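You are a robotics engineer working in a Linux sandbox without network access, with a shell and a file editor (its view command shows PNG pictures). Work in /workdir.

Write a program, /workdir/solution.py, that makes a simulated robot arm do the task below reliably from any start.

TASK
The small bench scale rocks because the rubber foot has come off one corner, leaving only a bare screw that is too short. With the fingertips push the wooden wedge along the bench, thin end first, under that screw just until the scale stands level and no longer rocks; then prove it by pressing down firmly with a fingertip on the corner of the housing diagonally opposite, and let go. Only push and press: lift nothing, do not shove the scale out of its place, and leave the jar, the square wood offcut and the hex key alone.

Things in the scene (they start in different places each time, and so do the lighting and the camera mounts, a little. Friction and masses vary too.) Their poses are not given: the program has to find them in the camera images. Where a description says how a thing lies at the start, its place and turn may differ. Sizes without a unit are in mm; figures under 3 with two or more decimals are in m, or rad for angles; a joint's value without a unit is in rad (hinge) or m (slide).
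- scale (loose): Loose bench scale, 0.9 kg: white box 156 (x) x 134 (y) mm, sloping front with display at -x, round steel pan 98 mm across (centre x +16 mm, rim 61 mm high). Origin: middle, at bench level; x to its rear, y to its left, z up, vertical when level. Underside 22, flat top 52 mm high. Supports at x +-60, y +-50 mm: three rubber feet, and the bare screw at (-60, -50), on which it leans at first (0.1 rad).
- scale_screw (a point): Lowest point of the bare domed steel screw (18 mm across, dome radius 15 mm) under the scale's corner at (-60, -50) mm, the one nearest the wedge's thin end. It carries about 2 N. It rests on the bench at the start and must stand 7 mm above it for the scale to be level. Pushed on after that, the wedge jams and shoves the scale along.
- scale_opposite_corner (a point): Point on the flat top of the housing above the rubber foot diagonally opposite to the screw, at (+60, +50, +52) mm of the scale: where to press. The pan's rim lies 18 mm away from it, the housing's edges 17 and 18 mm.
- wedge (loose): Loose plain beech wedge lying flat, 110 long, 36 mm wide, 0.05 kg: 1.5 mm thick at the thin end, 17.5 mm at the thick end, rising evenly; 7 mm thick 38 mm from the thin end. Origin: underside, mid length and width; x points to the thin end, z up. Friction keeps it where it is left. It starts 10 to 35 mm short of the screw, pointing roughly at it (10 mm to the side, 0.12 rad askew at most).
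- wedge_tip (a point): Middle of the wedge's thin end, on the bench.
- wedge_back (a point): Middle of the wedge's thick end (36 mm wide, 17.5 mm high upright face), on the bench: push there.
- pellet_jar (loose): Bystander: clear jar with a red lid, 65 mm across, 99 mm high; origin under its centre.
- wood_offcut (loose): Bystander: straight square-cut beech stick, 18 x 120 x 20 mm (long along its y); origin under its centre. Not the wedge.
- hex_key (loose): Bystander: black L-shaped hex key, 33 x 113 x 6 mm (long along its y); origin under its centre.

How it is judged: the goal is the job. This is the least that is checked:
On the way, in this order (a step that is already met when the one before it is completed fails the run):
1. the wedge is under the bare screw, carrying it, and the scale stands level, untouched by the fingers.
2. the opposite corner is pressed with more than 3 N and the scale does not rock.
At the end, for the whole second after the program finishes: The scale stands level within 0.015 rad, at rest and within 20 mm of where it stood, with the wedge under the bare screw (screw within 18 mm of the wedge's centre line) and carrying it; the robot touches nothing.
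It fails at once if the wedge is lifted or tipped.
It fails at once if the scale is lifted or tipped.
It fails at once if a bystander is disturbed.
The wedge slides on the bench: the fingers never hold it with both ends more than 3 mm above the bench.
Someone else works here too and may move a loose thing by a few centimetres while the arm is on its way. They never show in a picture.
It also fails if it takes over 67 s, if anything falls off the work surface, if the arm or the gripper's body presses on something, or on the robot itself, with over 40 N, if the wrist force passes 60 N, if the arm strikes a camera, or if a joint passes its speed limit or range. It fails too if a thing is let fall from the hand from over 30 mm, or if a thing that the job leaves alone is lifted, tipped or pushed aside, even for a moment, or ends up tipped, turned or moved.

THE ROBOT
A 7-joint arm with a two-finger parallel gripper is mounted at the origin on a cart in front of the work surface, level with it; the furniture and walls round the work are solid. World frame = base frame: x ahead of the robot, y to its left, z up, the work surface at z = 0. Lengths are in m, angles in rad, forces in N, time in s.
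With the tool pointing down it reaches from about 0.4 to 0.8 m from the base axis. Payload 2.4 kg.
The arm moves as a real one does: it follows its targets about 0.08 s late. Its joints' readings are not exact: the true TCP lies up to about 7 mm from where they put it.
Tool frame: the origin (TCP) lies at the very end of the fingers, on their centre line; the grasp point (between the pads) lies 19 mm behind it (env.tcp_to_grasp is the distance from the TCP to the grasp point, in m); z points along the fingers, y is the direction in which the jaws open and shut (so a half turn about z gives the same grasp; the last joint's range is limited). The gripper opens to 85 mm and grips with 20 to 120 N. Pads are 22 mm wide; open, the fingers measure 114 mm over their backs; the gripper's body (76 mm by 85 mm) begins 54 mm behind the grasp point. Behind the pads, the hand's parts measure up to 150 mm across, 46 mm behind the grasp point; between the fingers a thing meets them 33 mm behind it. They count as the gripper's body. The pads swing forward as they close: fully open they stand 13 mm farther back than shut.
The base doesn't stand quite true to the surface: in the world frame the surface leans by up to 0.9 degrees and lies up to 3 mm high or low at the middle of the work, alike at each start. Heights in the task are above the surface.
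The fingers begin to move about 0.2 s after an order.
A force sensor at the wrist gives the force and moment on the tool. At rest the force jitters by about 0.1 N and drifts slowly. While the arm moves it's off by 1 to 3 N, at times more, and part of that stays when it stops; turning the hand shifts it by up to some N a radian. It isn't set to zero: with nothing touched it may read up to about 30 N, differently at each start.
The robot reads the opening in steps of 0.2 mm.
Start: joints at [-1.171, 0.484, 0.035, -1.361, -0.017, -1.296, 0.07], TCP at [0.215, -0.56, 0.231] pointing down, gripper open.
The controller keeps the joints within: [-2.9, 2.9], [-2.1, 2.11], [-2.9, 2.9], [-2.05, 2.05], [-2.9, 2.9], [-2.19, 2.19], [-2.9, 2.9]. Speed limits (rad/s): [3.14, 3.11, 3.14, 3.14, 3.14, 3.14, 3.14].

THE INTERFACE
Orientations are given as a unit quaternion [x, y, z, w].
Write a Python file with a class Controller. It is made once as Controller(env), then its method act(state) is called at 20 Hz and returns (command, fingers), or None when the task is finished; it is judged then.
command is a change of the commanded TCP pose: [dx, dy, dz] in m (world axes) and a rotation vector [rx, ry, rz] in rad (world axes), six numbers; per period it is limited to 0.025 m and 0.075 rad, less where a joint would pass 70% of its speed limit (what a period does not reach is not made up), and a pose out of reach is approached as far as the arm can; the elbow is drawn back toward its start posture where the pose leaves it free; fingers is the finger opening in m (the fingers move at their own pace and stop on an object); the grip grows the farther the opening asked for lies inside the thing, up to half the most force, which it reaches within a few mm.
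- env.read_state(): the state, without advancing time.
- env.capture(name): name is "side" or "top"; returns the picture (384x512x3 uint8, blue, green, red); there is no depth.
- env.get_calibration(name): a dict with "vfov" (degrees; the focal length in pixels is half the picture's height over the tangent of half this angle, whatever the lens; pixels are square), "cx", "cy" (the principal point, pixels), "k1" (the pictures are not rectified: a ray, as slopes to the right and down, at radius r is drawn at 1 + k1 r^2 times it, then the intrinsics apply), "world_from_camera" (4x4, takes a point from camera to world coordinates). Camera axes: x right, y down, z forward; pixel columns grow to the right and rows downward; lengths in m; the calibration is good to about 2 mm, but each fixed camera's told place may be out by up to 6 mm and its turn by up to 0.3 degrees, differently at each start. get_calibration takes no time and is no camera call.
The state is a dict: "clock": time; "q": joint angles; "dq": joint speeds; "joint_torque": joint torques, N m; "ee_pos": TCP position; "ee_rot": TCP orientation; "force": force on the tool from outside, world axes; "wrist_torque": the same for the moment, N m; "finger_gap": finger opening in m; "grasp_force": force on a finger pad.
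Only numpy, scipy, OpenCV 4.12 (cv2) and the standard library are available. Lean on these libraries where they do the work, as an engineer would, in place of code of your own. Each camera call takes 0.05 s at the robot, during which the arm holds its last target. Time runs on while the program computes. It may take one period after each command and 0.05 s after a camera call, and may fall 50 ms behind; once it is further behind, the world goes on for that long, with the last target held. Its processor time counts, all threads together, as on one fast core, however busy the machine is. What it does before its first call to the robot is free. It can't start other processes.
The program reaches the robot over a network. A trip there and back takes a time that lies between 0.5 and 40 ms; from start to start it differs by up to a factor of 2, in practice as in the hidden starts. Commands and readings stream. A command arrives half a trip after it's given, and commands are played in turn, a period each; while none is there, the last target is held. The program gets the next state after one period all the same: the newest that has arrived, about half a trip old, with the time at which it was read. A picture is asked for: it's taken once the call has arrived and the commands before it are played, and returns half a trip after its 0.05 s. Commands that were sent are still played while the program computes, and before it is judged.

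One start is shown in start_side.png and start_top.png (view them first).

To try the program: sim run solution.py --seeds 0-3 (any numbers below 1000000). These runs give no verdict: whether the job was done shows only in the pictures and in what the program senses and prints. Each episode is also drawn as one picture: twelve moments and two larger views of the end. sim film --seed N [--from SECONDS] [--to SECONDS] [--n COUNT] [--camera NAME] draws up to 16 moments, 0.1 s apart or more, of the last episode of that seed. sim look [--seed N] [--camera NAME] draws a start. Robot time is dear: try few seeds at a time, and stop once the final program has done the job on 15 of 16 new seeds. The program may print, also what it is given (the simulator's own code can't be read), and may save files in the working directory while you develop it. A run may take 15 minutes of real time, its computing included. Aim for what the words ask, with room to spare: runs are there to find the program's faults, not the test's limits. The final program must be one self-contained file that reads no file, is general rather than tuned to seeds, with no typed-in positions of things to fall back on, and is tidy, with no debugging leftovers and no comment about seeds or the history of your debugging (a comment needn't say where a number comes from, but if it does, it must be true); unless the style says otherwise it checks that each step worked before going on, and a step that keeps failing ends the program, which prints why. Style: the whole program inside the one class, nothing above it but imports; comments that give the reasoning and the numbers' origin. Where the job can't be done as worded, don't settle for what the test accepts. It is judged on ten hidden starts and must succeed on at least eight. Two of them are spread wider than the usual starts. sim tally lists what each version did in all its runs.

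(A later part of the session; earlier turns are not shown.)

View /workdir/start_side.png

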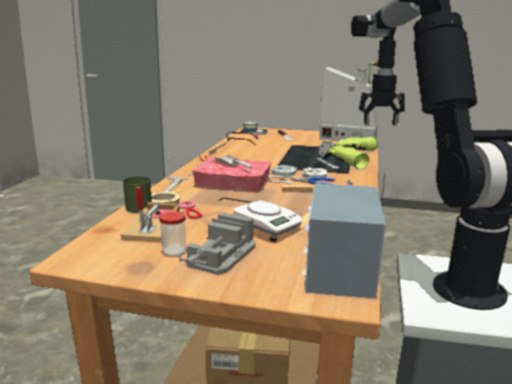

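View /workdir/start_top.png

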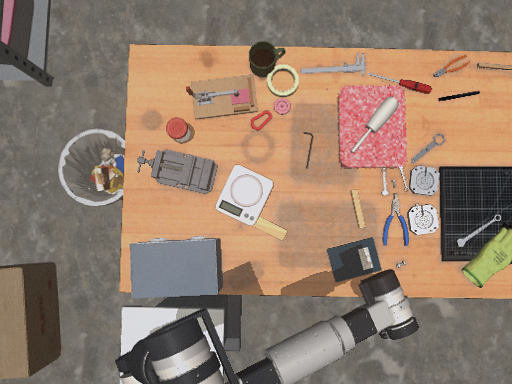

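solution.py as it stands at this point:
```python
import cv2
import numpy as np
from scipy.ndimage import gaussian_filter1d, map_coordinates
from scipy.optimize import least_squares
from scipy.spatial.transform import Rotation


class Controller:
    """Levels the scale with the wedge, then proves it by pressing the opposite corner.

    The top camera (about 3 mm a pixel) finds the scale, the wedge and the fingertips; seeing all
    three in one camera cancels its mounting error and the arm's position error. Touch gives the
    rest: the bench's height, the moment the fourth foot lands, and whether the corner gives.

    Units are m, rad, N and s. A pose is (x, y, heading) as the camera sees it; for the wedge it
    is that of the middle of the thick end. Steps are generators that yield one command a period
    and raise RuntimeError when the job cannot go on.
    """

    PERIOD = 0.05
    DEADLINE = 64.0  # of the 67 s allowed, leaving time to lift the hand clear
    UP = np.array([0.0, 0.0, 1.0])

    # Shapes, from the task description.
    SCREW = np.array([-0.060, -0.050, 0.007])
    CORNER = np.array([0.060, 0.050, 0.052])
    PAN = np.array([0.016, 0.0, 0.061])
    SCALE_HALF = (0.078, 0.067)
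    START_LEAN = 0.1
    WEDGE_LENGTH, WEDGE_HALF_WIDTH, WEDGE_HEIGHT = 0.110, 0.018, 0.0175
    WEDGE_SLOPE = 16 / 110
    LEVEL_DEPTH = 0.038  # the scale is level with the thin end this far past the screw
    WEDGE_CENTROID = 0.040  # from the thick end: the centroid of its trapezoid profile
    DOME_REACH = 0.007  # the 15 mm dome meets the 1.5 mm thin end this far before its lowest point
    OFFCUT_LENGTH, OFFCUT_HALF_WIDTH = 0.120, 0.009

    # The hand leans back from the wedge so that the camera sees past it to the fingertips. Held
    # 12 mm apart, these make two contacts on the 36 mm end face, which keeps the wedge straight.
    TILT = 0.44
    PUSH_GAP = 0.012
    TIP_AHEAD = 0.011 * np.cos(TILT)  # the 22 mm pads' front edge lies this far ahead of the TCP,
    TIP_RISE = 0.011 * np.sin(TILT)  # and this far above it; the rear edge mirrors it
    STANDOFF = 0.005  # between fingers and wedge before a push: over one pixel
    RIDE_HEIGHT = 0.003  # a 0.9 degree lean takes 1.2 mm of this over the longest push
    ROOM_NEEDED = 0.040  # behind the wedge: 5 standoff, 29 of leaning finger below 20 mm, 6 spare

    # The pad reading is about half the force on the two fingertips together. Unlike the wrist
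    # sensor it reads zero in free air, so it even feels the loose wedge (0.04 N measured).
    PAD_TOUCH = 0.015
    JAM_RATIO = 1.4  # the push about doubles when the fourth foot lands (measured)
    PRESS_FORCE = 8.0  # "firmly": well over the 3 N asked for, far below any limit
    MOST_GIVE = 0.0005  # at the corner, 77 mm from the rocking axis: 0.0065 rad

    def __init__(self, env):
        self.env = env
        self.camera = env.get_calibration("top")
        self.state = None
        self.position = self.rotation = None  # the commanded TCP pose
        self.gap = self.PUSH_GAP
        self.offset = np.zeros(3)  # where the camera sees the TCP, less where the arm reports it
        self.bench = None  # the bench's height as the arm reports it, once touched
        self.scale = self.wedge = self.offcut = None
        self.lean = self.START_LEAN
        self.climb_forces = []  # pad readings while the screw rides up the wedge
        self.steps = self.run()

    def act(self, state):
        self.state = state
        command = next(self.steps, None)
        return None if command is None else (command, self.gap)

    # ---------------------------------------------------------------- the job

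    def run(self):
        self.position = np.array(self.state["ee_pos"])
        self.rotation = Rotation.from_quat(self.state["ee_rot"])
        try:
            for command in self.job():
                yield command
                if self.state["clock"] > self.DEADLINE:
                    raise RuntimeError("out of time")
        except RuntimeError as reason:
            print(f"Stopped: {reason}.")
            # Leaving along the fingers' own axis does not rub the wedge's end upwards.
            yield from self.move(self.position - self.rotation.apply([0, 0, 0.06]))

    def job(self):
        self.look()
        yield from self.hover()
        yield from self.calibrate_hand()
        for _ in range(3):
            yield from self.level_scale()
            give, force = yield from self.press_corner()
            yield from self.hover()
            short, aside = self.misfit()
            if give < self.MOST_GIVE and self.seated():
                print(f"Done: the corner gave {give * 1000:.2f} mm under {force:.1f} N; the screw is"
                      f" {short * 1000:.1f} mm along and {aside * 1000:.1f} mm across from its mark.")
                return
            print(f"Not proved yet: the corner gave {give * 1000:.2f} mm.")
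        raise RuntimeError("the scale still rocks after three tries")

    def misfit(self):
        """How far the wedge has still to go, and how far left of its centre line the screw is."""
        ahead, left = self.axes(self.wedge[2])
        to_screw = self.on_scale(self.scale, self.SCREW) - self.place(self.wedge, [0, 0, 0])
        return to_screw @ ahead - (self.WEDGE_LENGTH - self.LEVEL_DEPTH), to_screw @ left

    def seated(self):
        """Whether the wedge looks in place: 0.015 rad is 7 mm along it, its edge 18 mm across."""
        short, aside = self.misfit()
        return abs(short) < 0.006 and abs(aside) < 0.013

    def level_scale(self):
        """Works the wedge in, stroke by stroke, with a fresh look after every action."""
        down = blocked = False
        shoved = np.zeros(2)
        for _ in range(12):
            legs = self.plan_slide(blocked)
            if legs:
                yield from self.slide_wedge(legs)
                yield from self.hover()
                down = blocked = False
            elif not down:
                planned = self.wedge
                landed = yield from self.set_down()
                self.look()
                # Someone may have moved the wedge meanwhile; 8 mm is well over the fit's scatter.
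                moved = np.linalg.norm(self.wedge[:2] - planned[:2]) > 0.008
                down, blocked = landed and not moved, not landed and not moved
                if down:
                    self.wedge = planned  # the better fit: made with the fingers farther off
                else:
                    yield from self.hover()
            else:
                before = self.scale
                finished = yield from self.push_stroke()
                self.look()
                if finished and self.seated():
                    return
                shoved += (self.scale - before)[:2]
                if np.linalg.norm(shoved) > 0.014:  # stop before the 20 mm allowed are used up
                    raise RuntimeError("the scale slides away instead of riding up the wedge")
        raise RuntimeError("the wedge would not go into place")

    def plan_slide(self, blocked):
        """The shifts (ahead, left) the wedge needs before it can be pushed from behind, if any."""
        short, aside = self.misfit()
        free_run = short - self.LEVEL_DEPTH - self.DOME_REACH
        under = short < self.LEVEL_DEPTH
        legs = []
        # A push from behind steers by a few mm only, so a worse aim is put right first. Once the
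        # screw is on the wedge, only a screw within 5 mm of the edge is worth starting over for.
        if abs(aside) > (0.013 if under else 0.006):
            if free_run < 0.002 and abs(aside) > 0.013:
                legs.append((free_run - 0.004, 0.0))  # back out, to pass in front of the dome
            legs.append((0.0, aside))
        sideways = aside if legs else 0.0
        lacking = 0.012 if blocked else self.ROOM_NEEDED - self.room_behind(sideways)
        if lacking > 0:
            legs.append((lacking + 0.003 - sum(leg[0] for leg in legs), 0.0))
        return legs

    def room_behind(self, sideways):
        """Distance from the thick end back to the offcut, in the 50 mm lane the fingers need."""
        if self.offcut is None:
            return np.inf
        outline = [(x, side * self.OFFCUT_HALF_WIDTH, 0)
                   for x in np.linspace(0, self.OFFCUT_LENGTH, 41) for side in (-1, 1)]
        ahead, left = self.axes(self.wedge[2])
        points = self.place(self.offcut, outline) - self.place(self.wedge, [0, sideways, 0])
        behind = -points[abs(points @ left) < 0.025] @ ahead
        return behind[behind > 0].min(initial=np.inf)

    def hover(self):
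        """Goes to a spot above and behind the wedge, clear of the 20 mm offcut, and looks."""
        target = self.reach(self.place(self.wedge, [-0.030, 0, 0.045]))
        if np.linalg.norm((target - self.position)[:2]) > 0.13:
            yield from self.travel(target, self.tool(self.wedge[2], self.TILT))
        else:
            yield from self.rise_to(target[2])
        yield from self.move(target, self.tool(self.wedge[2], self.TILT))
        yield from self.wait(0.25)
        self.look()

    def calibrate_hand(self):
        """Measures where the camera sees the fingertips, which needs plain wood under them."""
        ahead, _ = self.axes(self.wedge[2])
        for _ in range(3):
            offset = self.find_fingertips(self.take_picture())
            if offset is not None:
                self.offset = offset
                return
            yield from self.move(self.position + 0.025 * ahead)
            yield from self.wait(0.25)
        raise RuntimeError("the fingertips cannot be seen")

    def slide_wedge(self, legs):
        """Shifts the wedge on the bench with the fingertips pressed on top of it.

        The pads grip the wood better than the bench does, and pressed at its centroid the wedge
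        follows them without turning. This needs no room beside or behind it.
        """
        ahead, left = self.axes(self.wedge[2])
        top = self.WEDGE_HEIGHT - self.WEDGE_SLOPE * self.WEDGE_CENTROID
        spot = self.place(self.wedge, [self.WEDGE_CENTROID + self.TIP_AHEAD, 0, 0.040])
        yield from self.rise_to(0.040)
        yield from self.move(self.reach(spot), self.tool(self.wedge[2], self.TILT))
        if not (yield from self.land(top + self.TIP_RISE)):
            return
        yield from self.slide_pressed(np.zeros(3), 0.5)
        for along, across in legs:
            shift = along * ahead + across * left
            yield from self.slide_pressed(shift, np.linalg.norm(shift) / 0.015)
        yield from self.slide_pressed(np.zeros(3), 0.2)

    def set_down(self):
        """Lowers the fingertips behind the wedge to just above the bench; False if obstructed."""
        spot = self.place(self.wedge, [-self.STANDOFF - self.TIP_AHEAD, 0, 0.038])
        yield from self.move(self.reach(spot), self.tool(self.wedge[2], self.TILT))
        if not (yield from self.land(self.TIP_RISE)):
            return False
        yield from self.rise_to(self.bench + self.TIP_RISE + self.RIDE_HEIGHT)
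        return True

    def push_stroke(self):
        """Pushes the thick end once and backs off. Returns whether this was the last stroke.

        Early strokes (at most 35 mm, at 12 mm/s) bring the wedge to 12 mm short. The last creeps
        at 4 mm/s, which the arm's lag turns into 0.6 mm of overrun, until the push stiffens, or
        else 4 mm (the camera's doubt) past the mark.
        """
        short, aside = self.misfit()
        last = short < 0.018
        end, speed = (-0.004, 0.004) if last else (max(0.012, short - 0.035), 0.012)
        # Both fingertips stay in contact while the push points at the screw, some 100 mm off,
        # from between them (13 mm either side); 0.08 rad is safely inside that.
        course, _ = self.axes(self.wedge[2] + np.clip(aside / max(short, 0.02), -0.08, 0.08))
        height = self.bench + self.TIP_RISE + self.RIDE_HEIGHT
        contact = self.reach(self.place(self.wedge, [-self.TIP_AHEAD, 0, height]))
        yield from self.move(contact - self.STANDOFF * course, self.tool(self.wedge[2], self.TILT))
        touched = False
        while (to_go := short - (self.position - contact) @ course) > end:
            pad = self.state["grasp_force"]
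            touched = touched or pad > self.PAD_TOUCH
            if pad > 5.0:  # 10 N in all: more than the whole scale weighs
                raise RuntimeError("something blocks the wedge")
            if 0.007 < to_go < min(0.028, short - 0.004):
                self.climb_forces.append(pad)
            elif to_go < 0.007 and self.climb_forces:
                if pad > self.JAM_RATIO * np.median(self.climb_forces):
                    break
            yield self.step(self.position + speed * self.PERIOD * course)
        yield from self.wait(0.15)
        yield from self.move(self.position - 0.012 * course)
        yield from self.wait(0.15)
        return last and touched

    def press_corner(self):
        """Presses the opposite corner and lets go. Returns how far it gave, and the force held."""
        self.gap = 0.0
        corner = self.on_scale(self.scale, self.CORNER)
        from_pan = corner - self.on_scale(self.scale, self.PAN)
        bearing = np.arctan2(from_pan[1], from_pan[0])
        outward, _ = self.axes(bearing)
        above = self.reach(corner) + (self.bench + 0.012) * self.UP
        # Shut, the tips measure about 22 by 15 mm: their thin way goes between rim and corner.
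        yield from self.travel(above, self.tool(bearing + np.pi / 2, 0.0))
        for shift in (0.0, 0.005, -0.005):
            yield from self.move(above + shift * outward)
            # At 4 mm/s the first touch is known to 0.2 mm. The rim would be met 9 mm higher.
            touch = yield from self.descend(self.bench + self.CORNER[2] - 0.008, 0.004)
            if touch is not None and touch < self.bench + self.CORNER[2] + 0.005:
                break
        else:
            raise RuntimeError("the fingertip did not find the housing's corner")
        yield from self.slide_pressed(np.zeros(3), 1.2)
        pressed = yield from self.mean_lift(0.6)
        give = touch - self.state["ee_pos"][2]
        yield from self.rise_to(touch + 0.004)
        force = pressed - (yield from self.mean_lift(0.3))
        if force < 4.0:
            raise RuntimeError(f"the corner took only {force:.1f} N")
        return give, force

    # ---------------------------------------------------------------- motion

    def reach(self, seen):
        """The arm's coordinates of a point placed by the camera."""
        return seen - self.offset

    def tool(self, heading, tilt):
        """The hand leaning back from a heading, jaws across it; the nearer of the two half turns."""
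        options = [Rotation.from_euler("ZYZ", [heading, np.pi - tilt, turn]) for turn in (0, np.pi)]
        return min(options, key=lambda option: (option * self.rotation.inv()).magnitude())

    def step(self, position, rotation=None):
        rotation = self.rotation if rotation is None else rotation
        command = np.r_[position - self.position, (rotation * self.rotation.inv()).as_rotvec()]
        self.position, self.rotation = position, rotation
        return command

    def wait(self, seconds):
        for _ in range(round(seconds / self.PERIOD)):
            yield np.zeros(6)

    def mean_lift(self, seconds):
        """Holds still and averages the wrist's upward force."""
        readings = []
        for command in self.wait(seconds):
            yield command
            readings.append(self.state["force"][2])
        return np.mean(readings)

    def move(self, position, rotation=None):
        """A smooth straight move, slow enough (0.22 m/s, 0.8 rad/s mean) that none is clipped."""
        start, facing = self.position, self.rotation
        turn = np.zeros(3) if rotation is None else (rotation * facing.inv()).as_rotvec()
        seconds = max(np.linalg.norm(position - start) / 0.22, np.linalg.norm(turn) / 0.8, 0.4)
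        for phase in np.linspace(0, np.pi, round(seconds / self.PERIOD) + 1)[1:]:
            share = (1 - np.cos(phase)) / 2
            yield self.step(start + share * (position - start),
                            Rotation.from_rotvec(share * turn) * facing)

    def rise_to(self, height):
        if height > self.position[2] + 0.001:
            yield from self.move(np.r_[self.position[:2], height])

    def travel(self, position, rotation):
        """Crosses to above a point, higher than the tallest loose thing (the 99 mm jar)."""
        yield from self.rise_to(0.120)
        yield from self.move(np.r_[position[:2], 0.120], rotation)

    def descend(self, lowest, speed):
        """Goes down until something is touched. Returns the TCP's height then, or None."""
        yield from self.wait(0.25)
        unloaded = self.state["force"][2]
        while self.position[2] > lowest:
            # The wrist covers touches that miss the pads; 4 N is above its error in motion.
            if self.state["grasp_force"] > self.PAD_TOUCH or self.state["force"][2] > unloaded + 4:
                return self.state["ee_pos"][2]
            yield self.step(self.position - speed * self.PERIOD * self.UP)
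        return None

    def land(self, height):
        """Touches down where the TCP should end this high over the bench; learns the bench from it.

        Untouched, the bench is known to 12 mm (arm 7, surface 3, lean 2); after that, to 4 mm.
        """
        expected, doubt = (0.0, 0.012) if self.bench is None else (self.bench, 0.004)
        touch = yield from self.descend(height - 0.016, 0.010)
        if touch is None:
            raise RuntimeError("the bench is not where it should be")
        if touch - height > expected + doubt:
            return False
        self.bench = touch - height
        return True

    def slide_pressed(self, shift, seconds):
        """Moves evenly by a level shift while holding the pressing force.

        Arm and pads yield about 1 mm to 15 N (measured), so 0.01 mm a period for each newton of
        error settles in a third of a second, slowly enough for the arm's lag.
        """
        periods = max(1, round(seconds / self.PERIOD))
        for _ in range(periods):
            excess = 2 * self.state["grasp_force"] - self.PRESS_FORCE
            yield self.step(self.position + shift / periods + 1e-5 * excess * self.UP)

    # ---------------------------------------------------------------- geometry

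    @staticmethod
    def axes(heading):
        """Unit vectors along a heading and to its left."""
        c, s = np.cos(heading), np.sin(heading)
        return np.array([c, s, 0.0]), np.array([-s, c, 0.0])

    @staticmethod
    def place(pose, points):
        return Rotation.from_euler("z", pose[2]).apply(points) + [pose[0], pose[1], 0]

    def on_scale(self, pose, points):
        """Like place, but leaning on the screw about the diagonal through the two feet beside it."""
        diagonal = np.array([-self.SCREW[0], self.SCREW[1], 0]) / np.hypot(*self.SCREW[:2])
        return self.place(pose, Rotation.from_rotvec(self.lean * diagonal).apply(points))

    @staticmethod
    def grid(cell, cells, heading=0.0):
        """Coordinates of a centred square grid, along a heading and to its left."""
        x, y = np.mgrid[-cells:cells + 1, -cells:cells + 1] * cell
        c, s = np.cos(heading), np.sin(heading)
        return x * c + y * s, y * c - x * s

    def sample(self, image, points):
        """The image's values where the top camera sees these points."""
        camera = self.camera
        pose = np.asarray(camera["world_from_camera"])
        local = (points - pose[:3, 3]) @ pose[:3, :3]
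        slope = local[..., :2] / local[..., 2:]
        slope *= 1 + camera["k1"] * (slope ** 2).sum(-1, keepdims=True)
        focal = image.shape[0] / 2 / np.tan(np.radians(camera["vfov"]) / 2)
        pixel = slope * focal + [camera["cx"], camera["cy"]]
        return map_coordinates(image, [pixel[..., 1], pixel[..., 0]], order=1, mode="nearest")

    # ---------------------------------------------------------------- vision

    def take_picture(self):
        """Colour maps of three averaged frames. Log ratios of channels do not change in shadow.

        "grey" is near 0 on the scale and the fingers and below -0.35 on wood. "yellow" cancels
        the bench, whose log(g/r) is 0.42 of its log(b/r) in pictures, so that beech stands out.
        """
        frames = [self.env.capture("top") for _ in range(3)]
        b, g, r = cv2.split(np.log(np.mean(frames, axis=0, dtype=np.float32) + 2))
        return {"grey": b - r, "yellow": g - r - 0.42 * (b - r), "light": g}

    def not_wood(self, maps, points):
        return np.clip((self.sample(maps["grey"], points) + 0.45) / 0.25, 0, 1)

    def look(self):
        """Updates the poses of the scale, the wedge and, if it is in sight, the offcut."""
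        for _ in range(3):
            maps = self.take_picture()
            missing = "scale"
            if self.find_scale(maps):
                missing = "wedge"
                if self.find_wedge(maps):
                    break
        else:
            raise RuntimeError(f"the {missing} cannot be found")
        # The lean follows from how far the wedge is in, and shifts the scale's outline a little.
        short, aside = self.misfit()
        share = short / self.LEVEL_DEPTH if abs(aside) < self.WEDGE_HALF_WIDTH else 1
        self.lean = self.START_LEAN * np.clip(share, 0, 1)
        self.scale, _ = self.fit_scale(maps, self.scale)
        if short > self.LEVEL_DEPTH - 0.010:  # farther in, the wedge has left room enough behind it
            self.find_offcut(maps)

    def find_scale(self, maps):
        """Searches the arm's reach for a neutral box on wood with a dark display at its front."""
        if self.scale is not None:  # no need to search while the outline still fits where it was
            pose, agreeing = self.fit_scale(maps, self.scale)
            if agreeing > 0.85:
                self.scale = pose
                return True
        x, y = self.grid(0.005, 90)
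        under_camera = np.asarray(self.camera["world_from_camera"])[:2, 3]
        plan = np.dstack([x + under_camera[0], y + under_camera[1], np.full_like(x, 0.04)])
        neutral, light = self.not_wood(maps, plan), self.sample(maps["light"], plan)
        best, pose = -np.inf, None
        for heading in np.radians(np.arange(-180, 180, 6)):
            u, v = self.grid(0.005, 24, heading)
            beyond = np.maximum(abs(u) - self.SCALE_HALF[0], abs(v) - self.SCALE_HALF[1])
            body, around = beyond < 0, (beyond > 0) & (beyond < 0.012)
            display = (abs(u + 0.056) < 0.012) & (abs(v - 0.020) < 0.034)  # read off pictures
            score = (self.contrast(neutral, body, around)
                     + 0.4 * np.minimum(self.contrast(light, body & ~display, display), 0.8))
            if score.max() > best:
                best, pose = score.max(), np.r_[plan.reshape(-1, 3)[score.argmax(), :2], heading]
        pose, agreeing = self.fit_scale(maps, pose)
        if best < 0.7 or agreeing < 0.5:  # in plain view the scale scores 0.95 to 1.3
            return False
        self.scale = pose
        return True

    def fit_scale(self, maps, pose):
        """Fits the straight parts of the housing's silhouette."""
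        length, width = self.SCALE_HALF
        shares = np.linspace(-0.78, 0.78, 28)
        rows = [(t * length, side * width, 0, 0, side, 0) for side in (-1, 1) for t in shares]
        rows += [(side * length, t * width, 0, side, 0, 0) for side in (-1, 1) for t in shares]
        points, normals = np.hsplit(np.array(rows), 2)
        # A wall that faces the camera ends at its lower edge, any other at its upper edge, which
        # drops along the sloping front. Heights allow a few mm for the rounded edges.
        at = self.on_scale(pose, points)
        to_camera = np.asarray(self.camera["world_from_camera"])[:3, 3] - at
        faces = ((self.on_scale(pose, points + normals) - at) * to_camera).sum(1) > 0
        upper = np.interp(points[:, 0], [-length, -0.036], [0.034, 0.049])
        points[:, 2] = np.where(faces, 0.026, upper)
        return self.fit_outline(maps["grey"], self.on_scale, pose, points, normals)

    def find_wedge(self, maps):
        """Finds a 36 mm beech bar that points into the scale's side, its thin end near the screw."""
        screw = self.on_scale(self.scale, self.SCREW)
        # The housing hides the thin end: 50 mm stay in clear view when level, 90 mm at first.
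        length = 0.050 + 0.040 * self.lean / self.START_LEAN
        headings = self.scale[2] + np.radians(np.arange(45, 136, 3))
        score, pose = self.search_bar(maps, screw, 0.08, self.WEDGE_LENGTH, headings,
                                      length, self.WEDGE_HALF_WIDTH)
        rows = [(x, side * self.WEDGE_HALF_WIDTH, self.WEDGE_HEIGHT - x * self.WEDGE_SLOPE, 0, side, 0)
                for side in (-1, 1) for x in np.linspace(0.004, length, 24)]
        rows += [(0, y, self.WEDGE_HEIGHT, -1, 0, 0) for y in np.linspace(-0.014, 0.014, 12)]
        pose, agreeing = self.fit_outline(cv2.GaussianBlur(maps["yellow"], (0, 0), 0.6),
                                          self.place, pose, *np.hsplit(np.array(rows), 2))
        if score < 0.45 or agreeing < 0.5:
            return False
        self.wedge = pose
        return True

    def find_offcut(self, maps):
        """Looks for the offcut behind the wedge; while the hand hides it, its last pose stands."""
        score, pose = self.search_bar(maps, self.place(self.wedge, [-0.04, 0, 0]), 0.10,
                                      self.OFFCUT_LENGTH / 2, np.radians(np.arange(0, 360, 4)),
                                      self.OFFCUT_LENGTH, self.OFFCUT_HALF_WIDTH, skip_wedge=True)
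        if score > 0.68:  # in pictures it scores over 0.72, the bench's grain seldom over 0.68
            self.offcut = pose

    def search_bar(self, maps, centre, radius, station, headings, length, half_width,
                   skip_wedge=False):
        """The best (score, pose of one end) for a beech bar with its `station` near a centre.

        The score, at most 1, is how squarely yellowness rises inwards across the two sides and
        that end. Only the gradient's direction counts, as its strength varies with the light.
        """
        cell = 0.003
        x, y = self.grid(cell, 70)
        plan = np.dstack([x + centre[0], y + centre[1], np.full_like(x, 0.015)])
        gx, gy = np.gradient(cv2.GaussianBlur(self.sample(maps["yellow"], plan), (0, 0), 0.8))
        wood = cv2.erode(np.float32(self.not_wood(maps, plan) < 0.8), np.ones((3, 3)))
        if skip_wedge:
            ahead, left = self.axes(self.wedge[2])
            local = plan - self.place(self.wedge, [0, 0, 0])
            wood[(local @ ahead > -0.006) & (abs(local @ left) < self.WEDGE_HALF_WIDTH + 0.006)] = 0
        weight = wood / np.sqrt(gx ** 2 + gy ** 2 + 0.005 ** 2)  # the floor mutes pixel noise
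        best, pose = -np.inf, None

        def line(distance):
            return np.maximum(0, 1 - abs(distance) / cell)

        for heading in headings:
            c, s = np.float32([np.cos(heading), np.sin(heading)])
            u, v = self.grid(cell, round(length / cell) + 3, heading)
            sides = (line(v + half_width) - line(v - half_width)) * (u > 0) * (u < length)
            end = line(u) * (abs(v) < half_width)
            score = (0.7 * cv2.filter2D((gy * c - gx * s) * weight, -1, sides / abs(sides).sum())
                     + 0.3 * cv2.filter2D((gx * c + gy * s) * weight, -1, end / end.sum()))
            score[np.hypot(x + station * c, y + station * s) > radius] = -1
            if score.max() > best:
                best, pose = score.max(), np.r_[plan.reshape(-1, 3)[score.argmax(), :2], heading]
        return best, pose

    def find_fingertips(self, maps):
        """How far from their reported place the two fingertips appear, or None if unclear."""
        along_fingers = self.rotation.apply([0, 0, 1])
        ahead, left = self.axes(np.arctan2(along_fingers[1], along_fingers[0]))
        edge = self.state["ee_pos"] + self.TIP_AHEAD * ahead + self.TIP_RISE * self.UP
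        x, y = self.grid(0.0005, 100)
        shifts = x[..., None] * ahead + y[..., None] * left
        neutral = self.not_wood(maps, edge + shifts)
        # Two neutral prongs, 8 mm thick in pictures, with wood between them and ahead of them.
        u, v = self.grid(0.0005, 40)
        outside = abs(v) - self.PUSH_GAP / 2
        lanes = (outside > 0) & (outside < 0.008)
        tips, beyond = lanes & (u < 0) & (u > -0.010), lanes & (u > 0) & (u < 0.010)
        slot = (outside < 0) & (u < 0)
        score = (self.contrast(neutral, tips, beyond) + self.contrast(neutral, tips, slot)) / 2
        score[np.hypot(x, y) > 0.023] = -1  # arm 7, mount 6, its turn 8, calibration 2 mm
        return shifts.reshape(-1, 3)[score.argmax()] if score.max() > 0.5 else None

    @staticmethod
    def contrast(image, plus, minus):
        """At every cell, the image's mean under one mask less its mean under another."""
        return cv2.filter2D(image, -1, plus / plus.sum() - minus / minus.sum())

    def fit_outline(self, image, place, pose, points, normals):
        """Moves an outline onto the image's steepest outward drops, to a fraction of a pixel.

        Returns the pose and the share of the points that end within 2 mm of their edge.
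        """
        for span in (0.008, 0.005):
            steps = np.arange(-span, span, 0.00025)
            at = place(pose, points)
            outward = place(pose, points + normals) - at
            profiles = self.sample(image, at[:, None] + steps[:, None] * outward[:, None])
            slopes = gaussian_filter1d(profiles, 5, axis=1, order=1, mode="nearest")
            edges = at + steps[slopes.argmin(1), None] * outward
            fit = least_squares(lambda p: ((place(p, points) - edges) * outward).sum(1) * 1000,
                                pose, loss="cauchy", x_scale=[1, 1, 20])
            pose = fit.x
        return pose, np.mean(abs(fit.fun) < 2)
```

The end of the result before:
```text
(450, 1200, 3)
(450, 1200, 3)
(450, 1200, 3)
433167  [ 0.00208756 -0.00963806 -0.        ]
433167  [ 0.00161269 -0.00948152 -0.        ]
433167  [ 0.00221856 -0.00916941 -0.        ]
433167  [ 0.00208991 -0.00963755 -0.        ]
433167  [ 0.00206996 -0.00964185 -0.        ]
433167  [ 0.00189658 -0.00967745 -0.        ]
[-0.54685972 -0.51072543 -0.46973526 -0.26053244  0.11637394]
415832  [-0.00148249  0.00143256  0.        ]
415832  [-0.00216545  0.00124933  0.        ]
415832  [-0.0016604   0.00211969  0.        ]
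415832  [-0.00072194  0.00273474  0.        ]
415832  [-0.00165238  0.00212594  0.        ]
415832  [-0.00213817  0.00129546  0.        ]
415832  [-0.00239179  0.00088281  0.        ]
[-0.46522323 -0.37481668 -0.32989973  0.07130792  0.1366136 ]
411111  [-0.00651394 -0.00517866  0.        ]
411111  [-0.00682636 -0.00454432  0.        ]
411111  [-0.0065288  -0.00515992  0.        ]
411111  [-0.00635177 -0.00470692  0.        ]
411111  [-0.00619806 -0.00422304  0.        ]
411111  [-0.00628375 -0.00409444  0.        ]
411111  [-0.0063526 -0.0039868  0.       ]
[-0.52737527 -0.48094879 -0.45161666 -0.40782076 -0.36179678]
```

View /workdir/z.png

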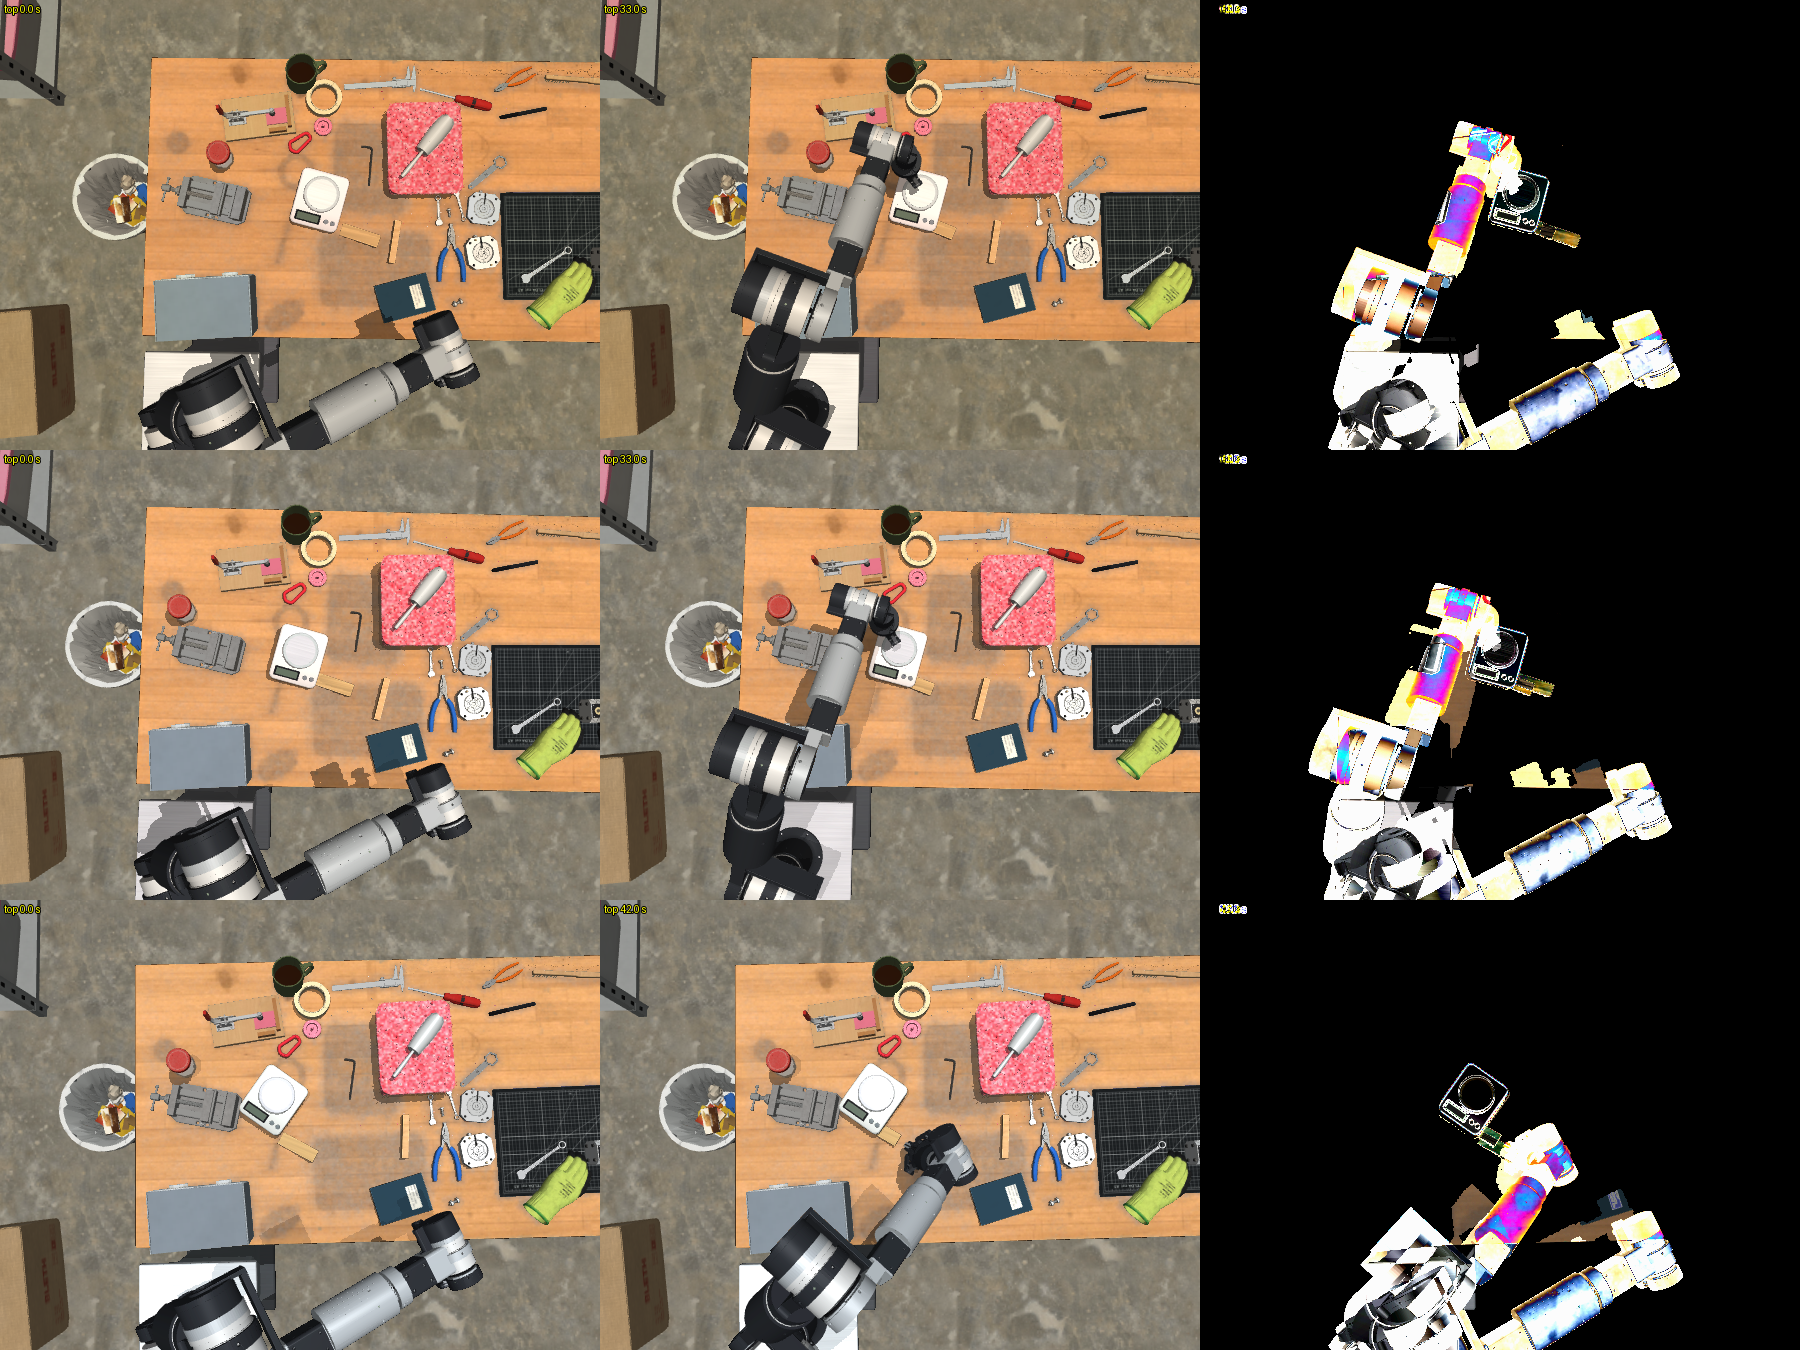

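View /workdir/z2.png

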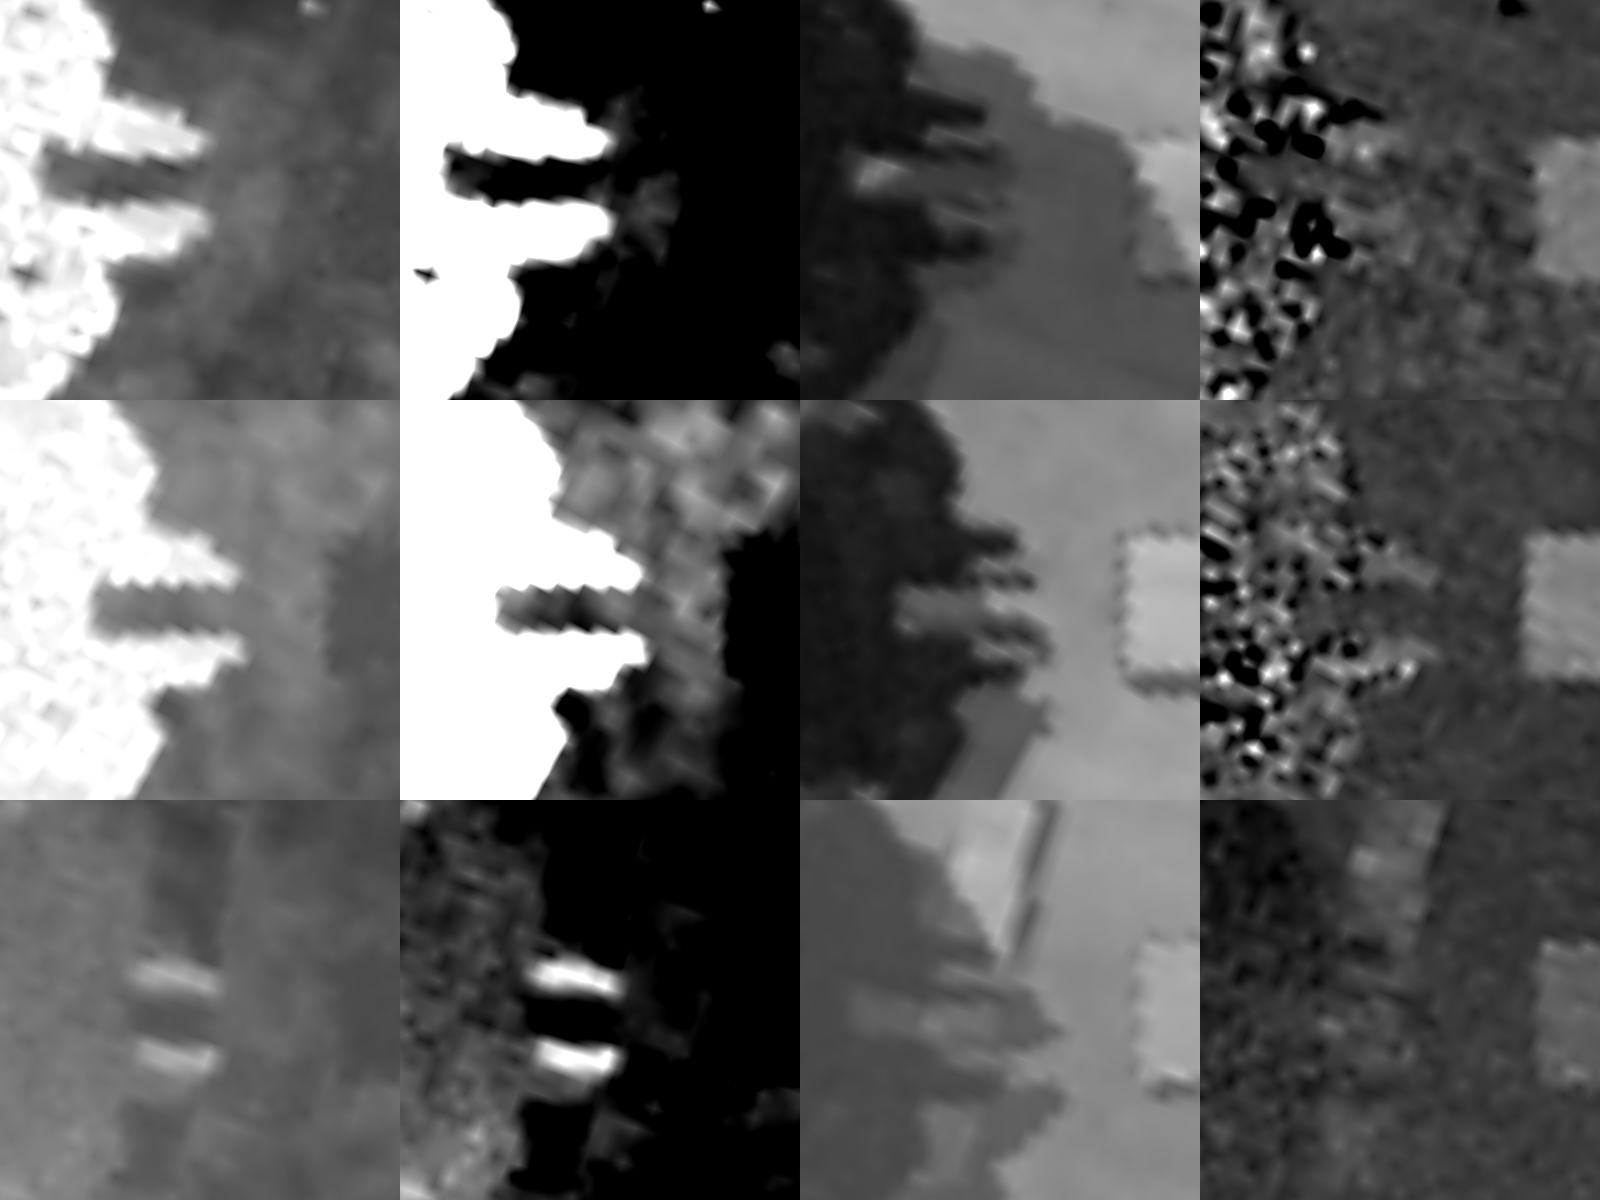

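```bash
cd /workdir; python3 - <<'E'
s=open('solution.py').read()
def rep(a,b):
    global s
    assert s.count(a)==1,a
    s=s.replace(a,b)
def fn(name,new):
    global s
    i=s.index('    def %s('%name); ends=[s.find(k,i+10) for k in('\n    def ','\n    @static','\n    # ---')]
    j=min(e for e in ends if e>0)
    s=s[:i]+new.strip('\n')+'\n'+s[j:]
rep('''        self.look()
        yield from self.hover()
        yield from self.calibrate_hand()''','''        if not self.look():
            raise RuntimeError(f"the {'scale' if self.scale is None else 'wedge'} cannot be found")
        yield from self.hover()
        yield from self.calibrate_hand()''')
rep('''        self.lean = self.START_LEAN
        self.climb''','''        self.lean = self.START_LEAN
        self.heading = None  # of the hand while it is down behind the wedge
        self.climb''')
fn('level_scale','''
    def level_scale(self):
        """Works the wedge in, stroke by stroke, with a fresh look after every action."""
        down = blocked = False
        shoved = np.zeros(2)
        for _ in range(12):
            legs = self.plan_slide(blocked)
            if legs:
                yield from self.slide_wedge(legs)
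                down = blocked = False
            elif not down:
                down, blocked = yield from self.set_down()
            else:
                before = self.scale
                last, touched = yield from self.push_stroke()
                down = touched and self.look()
                if down and last and self.seated():
                    return
                if down:
                    shoved += (self.scale - before)[:2]
                if np.linalg.norm(shoved) > 0.014:  # stop before the 20 mm allowed are used up
                    raise RuntimeError("the scale slides away instead of riding up the wedge")
            if not down:
                yield from self.hover()
        raise RuntimeError("the wedge would not go into place")
''')
rep('''            legs.append((lacking + 0.003 - sum(leg[0] for leg in legs), 0.0))''','''            legs.append((lacking + 0.004 - sum(leg[0] for leg in legs), 0.0))''')
fn('hover','''
    def hover(self):
        """Goes above and behind the wedge and looks; from farther off if the arm is in the way.

        The near spot clears the 20 mm offcut, and leaves a wedge moved back by 40 mm in view.
        """
        self.gap = self.PUSH_GAP
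        for spot in ([-0.055, 0, 0.045], [-0.150, 0, 0.150]):
            target = self.reach(self.place(self.wedge, spot))
            rotation = self.tool(self.wedge[2], self.TILT)
            if np.linalg.norm((target - self.position)[:2]) > 0.15:
                yield from self.travel(target, rotation)
            yield from self.rise_to(target[2])
            yield from self.move(target, rotation)
            if self.look():
                return
        raise RuntimeError("the scale or the wedge is lost from sight")
''')
fn('calibrate_hand','''
    def calibrate_hand(self):
        """Measures where the camera sees the fingertips: over the bench, or else over the wedge."""
        for station in (-0.030, 0.015, 0.040):
            yield from self.move(self.place(self.wedge, [station, 0, 0.042]))
            yield from self.wait(0.25)
            offset = self.find_fingertips(self.take_picture())
            if offset is not None:
                self.offset = offset
                return
        raise RuntimeError("the fingertips cannot be seen")
''')
fn('slide_wedge','''
    def slide_wedge(self, legs):
        """Shifts the wedge on the bench with the fingertips pressed on top of it.

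        The pads grip the wood better than the bench does, and pressed at its centroid the wedge
        follows them without turning. This needs no room beside or behind it.
        """
        ahead, left = self.axes(self.wedge[2])
        # The housing begins 55 mm from a seated wedge's thick end; the tips take 20, 12 are spare.
        deepest = self.misfit()[0] - max(0.0, sum(leg[0] for leg in legs))
        station = min(self.WEDGE_CENTROID, deepest + 0.023)
        on_top = self.WEDGE_HEIGHT - self.WEDGE_SLOPE * station + self.TIP_RISE
        spot = self.place(self.wedge, [station + self.TIP_AHEAD, 0, 0.035])
        yield from self.rise_to(0.040)
        yield from self.move(self.reach(spot), self.tool(self.wedge[2], self.TILT))
        if (yield from self.land(on_top)) is None:
            return
        yield from self.slide_pressed(np.zeros(3), 0.4)
        for along, across in legs:
            shift = along * ahead + across * left
            distance = np.linalg.norm(shift)
            # The wedge falls about 1.5 mm behind the command (measured).
            yield from self.slide_pressed(shift * (1 + 0.0015 / distance), distance / 0.015)
        yield from self.slide_pressed(np.zeros(3), 0.2)
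''')
fn('set_down','''
    def set_down(self):
        """Lowers the fingertips behind the wedge to just above the bench.

        Returns whether they are there, and whether something stood in their way.
        """
        planned, self.heading = self.wedge, self.wedge[2]
        spot = self.place(planned, [-self.STANDOFF - self.TIP_AHEAD, 0, 0.038])
        yield from self.move(self.reach(spot), self.tool(self.heading, self.TILT))
        touch = yield from self.land(self.TIP_RISE)
        yield from self.rise_to(0.040 if touch is None else touch + self.RIDE_HEIGHT)
        # Someone may have moved the wedge meanwhile; 8 mm is well over the fit's scatter.
        if not self.look() or np.linalg.norm(self.wedge[:2] - planned[:2]) > 0.008:
            return False, False
        if touch is None:
            return False, True
        self.bench = touch - self.TIP_RISE
        self.wedge = planned  # the better fit: made with the fingers farther off
        return True, False
''')
rep("Returns whether this was the last stroke.","Returns (last stroke?, wedge felt?).")
rep('''        short, aside = self.misfit()
        last = short < 0.018
        end, speed = (-0.004, 0.004) if last else (max(0.012, short - 0.035), 0.012)
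        # Both fingertips stay in contact while the push points at the screw, some 100 mm off,
        # from between them (13 mm either side); 0.08 rad is safely inside that.
        course, _ = self.axes(self.wedge[2] + np.clip(aside / max(short, 0.02), -0.08, 0.08))
''','''        short, _ = self.misfit()
        last = short < 0.018
        end = min(short, 0.0) - 0.004 if last else max(0.012, short - 0.035)
        speed = 0.004 if last else 0.012
        # The hand keeps its heading and edges over to get straight behind the screw. With contacts
        # 13 mm either side and the load some 100 mm off, both hold up to 0.13 rad: use 0.08.
        to_screw = self.on_scale(self.scale, self.SCREW) - self.place(self.wedge, [0, 0, 0])
        veer = to_screw @ self.axes(self.heading)[1] / max(short, 0.02)
        course, _ = self.axes(self.heading + np.clip(veer, -0.08, 0.08))
''')
rep("self.STANDOFF * course, self.tool(self.wedge[2], self.TILT))","self.STANDOFF * course)")
rep("            if 0.007 < to_go <","            # Learn the climbing force clear of the thin end's step; watch for the jam after that.\n            if 0.007 < to_go <")
rep("return last and touched","return last, touched")
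fn('land','''
    def land(self, height):
        """Touches down where the TCP should end this high over the bench.

        Returns the TCP's height at the touch, or None if that is not as expected. Untouched, the
        bench is known to 12 mm (arm 7, surface 3, lean 2); once touched, 4 mm is ample.
        """
        bench, doubt = (0.0, 0.012) if self.bench is None else (self.bench, 0.004)
        touch = yield from self.descend(bench + height - doubt - 0.002, 0.010)
        return touch if touch is not None and abs(touch - bench - height) < doubt else None
''')
rep('''"grey" is near 0 on the scale and the fingers and below -0.35 on wood. "yellow" cancels''','''"grey" is near 0 on the scale and the fingers, about -0.3 to -0.7 on wood. "yellow" cancels''')
rep('''    def not_wood(self, maps, points):
        return np.clip((self.sample(maps["grey"], points) + 0.45) / 0.25, 0, 1)

''','')
rep('''        neutral, light = self.not_wood(maps, plan), self.sample(maps["light"], plan)
''','''        neutral = np.clip((self.sample(maps["grey"], plan) + 0.45) / 0.25, 0, 1)
        light = self.sample(maps["light"], plan)
''')
rep('''        wood = cv2.erode(np.float32(self.not_wood(maps, plan) < 0.8), np.ones((3, 3)))
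''','''        # Wood is whatever is clearly warmer than the scale, which shows the tint of the light.
        white = np.median(self.sample(maps["grey"], self.on_scale(
            self.scale, [(0.060, across, 0.052) for across in np.linspace(-0.05, 0.05, 21)])))
        wood = cv2.erode(np.float32(self.sample(maps["grey"], plan) < white - 0.17), np.ones((3, 3)))
''')
rep('''        neutral = self.not_wood(maps, edge + shifts)
''','''        # Glare tints the dark fingers, so greyness is scaled to what this patch itself spans.
        grey = self.sample(maps["grey"], edge + shifts)
        wood, greyest = np.median(grey[x > 0]), np.percentile(grey, 99)
        neutral = np.clip((grey - wood) / np.clip(greyest - wood, 0.1, 0.3), 0, 1)
''')
rep("if score.max() > 0.5 else None","if score.max() > 0.45 else None")
fn('look','''
    def look(self):
        """Updates the poses of the things. False if the scale or the wedge is not seen."""
        for _ in range(2):
            maps = self.take_picture()
            if self.find_scale(maps) and self.find_wedge(maps):
                break
        else:
            return False
        # The lean follows from how far the wedge is in, and shifts the scale's outline a little.
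        short, aside = self.misfit()
        share = short / self.LEVEL_DEPTH if abs(aside) < self.WEDGE_HALF_WIDTH else 1
        self.lean = self.START_LEAN * np.clip(share, 0, 1)
        self.scale, _ = self.fit_scale(maps, self.scale)
        if share > 0.75:  # farther in, the wedge has left room enough behind it
            self.find_offcut(maps)
        return True
''')
rep("self.search_bar(maps, screw, 0.08,","self.search_bar(maps, screw, 0.09,")
rep("        if score < 0.45 or agreeing < 0.5:","        if score < 0.45 or agreeing < 0.4:  # in plain view the wedge scores 0.7 to 1")
rep('''"""Finds a 36 mm beech bar that points into the scale's side, its thin end near the screw."""''','''"""Finds a 36 mm beech bar that points into the scale's side.

        Its thin end is sought within 90 mm of the screw: 35 at the start, and it may be moved.
        """''')
open('solution.py','w').write(s)
d=open('dbg.txt').read()
d=d.replace("s.sb=[]; super().look()","s.sb=[]; ok=super().look()").replace("(s.room_behind(0)*1e3))","(s.room_behind(0)*1e3),'' if ok else 'NOT SEEN'); return ok")
open('dbg.txt','w').write(d)
E
cat solution.py dbg.txt > dbg.py; sim run dbg.py --seeds 37,39,15,56
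```

```text
seed 37: ran (39.79 s, 1.96 s of it while the program computed)
  peaks (forces smoothed over 0.04 s; joint_speed as a share of its limit): {'wrist_N': 13.34, 'joint_speed': 0.28}
  printed:
     0.0 look [ 489.8 -298.  -821.3] [ 310.  -372.1  638.8] misfit [60.   6.6] [0.96, 0.34] room inf 
     2.9 look [ 489.8 -298.  -821.2] [ 310.  -372.1  638.3] misfit [59.9  6.6] [0.97, 0.31] room inf 
       touch 12.1 bench None
       slide_wedge [0.  6.6] None padmax 6.93 
     9.2 look [ 489.8 -298.  -821.9] [ 306.2 -366.4  637.6] misfit [59.7 -0.1] [0.96, 0.35] room inf 
       touch 2.1 bench None
     14.5 look [ 489.8 -298.  -821.8] [ 306.2 -366.4  637.2] misfit [59.6 -0.1] [0.94, 0.34] room inf 
       set_down [] (True, False) padmax 4.37 
       push_stroke [] (np.False_, True) padmax 1.15 6 6 5 4 4 4 4 4 78 73 71 71 70 68 67 66 65 64 63 63 62 60
     19.5 look [ 490.7 -297.8 -822.7] [ 336.6 -344.9  627.2] misfit [23.3  1.3] [0.88] room inf 
       push_stroke [] (np.False_, True) padmax 0.72 71 62 60 60 59 58 58 57 56
     22.2 look [ 490.4 -297.9 -821. ] [ 348.  -336.4  632.2] misfit [8.8 0.7] [0.87] room inf 
       push_stroke [] (np.True_, True) padmax 1.02 2 69 67 66 65 63 62 61 60 60 59 59 59 60 61 63 66 83 100 6
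     26.8 look [ 490.1 -297.9 -820.6] [ 355.7 -330.1  616.7] misfit [-1.3  1.4] [0.9] room inf 
       touch 45.7 bench -2.6
       press_corner [] (np.float64(0.00010913453821880664), np.float64(7.518925322108274)) padmax 3.77 
     38.3 look [ 490.1 -297.9 -820.8] [ 355.7 -330.   614.6] misfit [-1.3  1.5] [0.96] room inf 
    Done: the corner gave 0.11 mm under 7.5 N; the screw is -1.3 mm along and 1.5 mm across from its mark.
    d/r_449105.pkl offset [-0.  -2.5 -0. ] qmax [1.2 0.8 0.2 1.9 0.6 1.3 1.3]
seed 39: ran (39.78 s, 1.81 s of it while the program computed)
  peaks (forces smoothed over 0.04 s; joint_speed as a share of its limit): {'wrist_N': 12.64, 'joint_speed': 0.3}
  printed:
     0.0 look [  537.1  -321.8 -1043.9] [ 356.1 -357.   465.3] misfit [51.7  7.2] [0.95, 0.59] room inf 
     3.0 look [  537.1  -321.8 -1044.3] [ 356.  -357.   464.7] misfit [51.8  7.3] [0.95, 0.57] room inf 
       touch 11.6 bench None
       slide_wedge [0.  7.3] None padmax 6.61 
     9.5 look [  537.1  -321.8 -1044.1] [ 352.4 -350.4  464.1] misfit [52.1 -0.1] [0.95, 0.58] room inf 
       touch 1.2 bench None
     14.8 look [  537.1  -321.8 -1044.1] [ 352.6 -350.6  466.7] misfit [52.  -0.3] [0.93, 0.48] room inf 
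       set_down [] (True, False) padmax 5.75 
       push_stroke [] (np.False_, True) padmax 1.18 2 4 4 86 68 70 69 67 66 65 64 64 63 62 61 61 60 59 59 57 55
     19.8 look [  537.9  -321.9 -1043.8] [ 384.4 -334.7  448.8] misfit [17.1  1. ] [0.81] room inf 
       push_stroke [] (np.True_, True) padmax 1.26 52 85 85 84 82 83 83 82 82 79 78 77 76 75 74 73 72 70 68 67 66 65 64 64 63 63 62 63 64 67 93 121 125
     26.9 look [  537.1  -321.9 -1043. ] [ 401.1 -326.6  445.6] misfit [-2.   1.3] [0.81] room inf 
       touch 45.0 bench -3.5
       press_corner [] (np.float64(0.00012743507718120106), np.float64(8.029029133556545)) padmax 4.06 
     38.3 look [  537.1  -321.9 -1043.5] [ 401.2 -326.6  451.1] misfit [-2.   0.9] [0.94] room inf 
    Done: the corner gave 0.13 mm under 8.0 N; the screw is -2.0 mm along and 0.9 mm across from its mark.
    d/r_433594.pkl offset [-1.1 -6.7 -0. ] qmax [1.2 0.9 0.2 1.9 0.7 1.3 1.5]
seed 15: ran (35.88 s, 1.86 s of it while the program computed)
  peaks (forces smoothed over 0.04 s; joint_speed as a share of its limit): {'wrist_N': 8.92, 'joint_speed': 0.3}
  printed:
     0.0 look [ 524.5 -262.9 -990.9] [ 332.6 -317.4  534.9] misfit [68.  7.] [0.89, 0.59] room inf 
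     3.0 look [ 524.5 -262.9 -991.1] [ 333.  -318.2  549.5] misfit [68.2  5.8] [0.89, 0.52] room inf 
       touch 1.7 bench None
     9.1 look [ 524.5 -262.9 -990.4] [ 333.4 -318.7  559.2] misfit [68.1  5. ] [0.88, 0.47] room inf 
       set_down [] (True, False) padmax 4.50 
       push_stroke [] (np.False_, True) padmax 1.21 6 8 8 8 8 7 6 5 5 4 4 4 78 75 72 71 70 69 68 67 66 2
     14.1 look [ 525.5 -263.  -992.3] [ 361.9 -294.8  507.3] misfit [32.   4.9] [0.79, 0.6] room inf 
       push_stroke [] (np.False_, True) padmax 0.82 73 73 70 67 65 64 63 62 62 62 61 59 58 55
     17.8 look [ 525.  -263.1 -990.5] [ 381.  -284.9  664. ] misfit [ 9.9 -7.4] [0.68] room inf 
       push_stroke [] (np.True_, True) padmax 1.08 44 76 72 68 68 69 70 71 73 74 76 78 73 60 61 62 64 67 80 104 107
     23.0 look [ 524.6 -263.1 -991.3] [ 390.  -276.8  529.6] misfit [-1.9  1.3] [0.8] room inf 
       touch 45.0 bench -3.0
       press_corner [] (np.float64(0.00010302044883420125), np.float64(7.768943155930415)) padmax 3.94 
     34.4 look [ 524.6 -263.1 -991.1] [ 389.9 -276.4  518.9] misfit [-2.   1.7] [0.87] room inf 
    Done: the corner gave 0.10 mm under 7.8 N; the screw is -2.0 mm along and 1.7 mm across from its mark.
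    d/r_424260.pkl offset [-4.6 -1.   0. ] qmax [1.2 0.8 0.1 2.  0.7 1.3 1.4]
seed 56: ran (40.04 s, 2.17 s of it while the program computed)
  peaks (forces smoothed over 0.04 s; joint_speed as a share of its limit): {'wrist_N': 13.37, 'joint_speed': 0.3}
  printed:
     0.0 look [ 572.3 -222.2 -196.5] [ 477.6 -395.9 1339.9] misfit [66.5  6. ] [0.73, 0.36] room inf 
     2.5 look [ 572.3 -222.2 -197.4] [ 477.3 -395.2 1333.3] misfit [65.9  6.5] [0.76, 0.39] room inf 
       touch 9.7 bench None
       slide_wedge [0.  6.5] None padmax 6.82 
     9.1 look [ 572.3 -222.2 -196.9] [ 471.2 -393.5 1336.2] misfit [65.6 -0.2] [0.78, 0.34] room inf 
       touch -0.4 bench None
     14.6 look [ 572.3 -222.2 -197.2] [ 471.6 -393.1 1342.5] misfit [65.1 -0.7] [0.72, 0.27] room inf 
       set_down [] (True, False) padmax 2.35 
       push_stroke [] (np.False_, True) padmax 1.13 13 6 6 6 5 5 7 7 7 7 17 101 67 70 67 67 65 64 63 62 60 44
     19.5 look [ 572.9 -221.6 -196.6] [ 481.  -356.7 1309. ] misfit [28.2  3. ] [0.77, 0.28] room inf 
       push_stroke [] (np.False_, True) padmax 0.68 66 62 61 60 59 57 57 56 55 55 54 51 2
     22.9 look [ 572.6 -221.8 -196.3] [ 485.2 -337.3 1294.4] misfit [8.1 3.3] [0.73] room inf 
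       push_stroke [] (np.True_, True) padmax 1.01 3 64 61 60 58 59 59 58 58 58 58 58 58 59 61 63 66 94 98
     27.3 look [ 572.4 -222.1 -197.9] [ 487.1 -327.8 1264. ] misfit [-1.7  4.8] [0.79] room inf 
       touch 44.0 bench -5.1
       press_corner [] (np.float64(0.00011466581955037192), np.float64(7.4962575193655345)) padmax 3.80 
     38.5 look [ 572.4 -222.1 -197.9] [ 487.8 -327.8 1302.1] misfit [-1.7  2.8] [0.86] room inf 
    Done: the corner gave 0.11 mm under 7.5 N; the screw is -1.7 mm along and 2.8 mm across from its mark.
    d/r_439403.pkl offset [  0.2 -12.4  -0. ] qmax [1.2 0.9 0.3 1.4 0.4 1.5 1. ]
seed 15 drawn, picture: /workdir/pics/film_11_15.png
seed 37 drawn, picture: /workdir/pics/film_11_37.png
seed 39 drawn, picture: /workdir/pics/film_11_39.png
seed 56 drawn, picture: /workdir/pics/film_11_56.png
4 run
```

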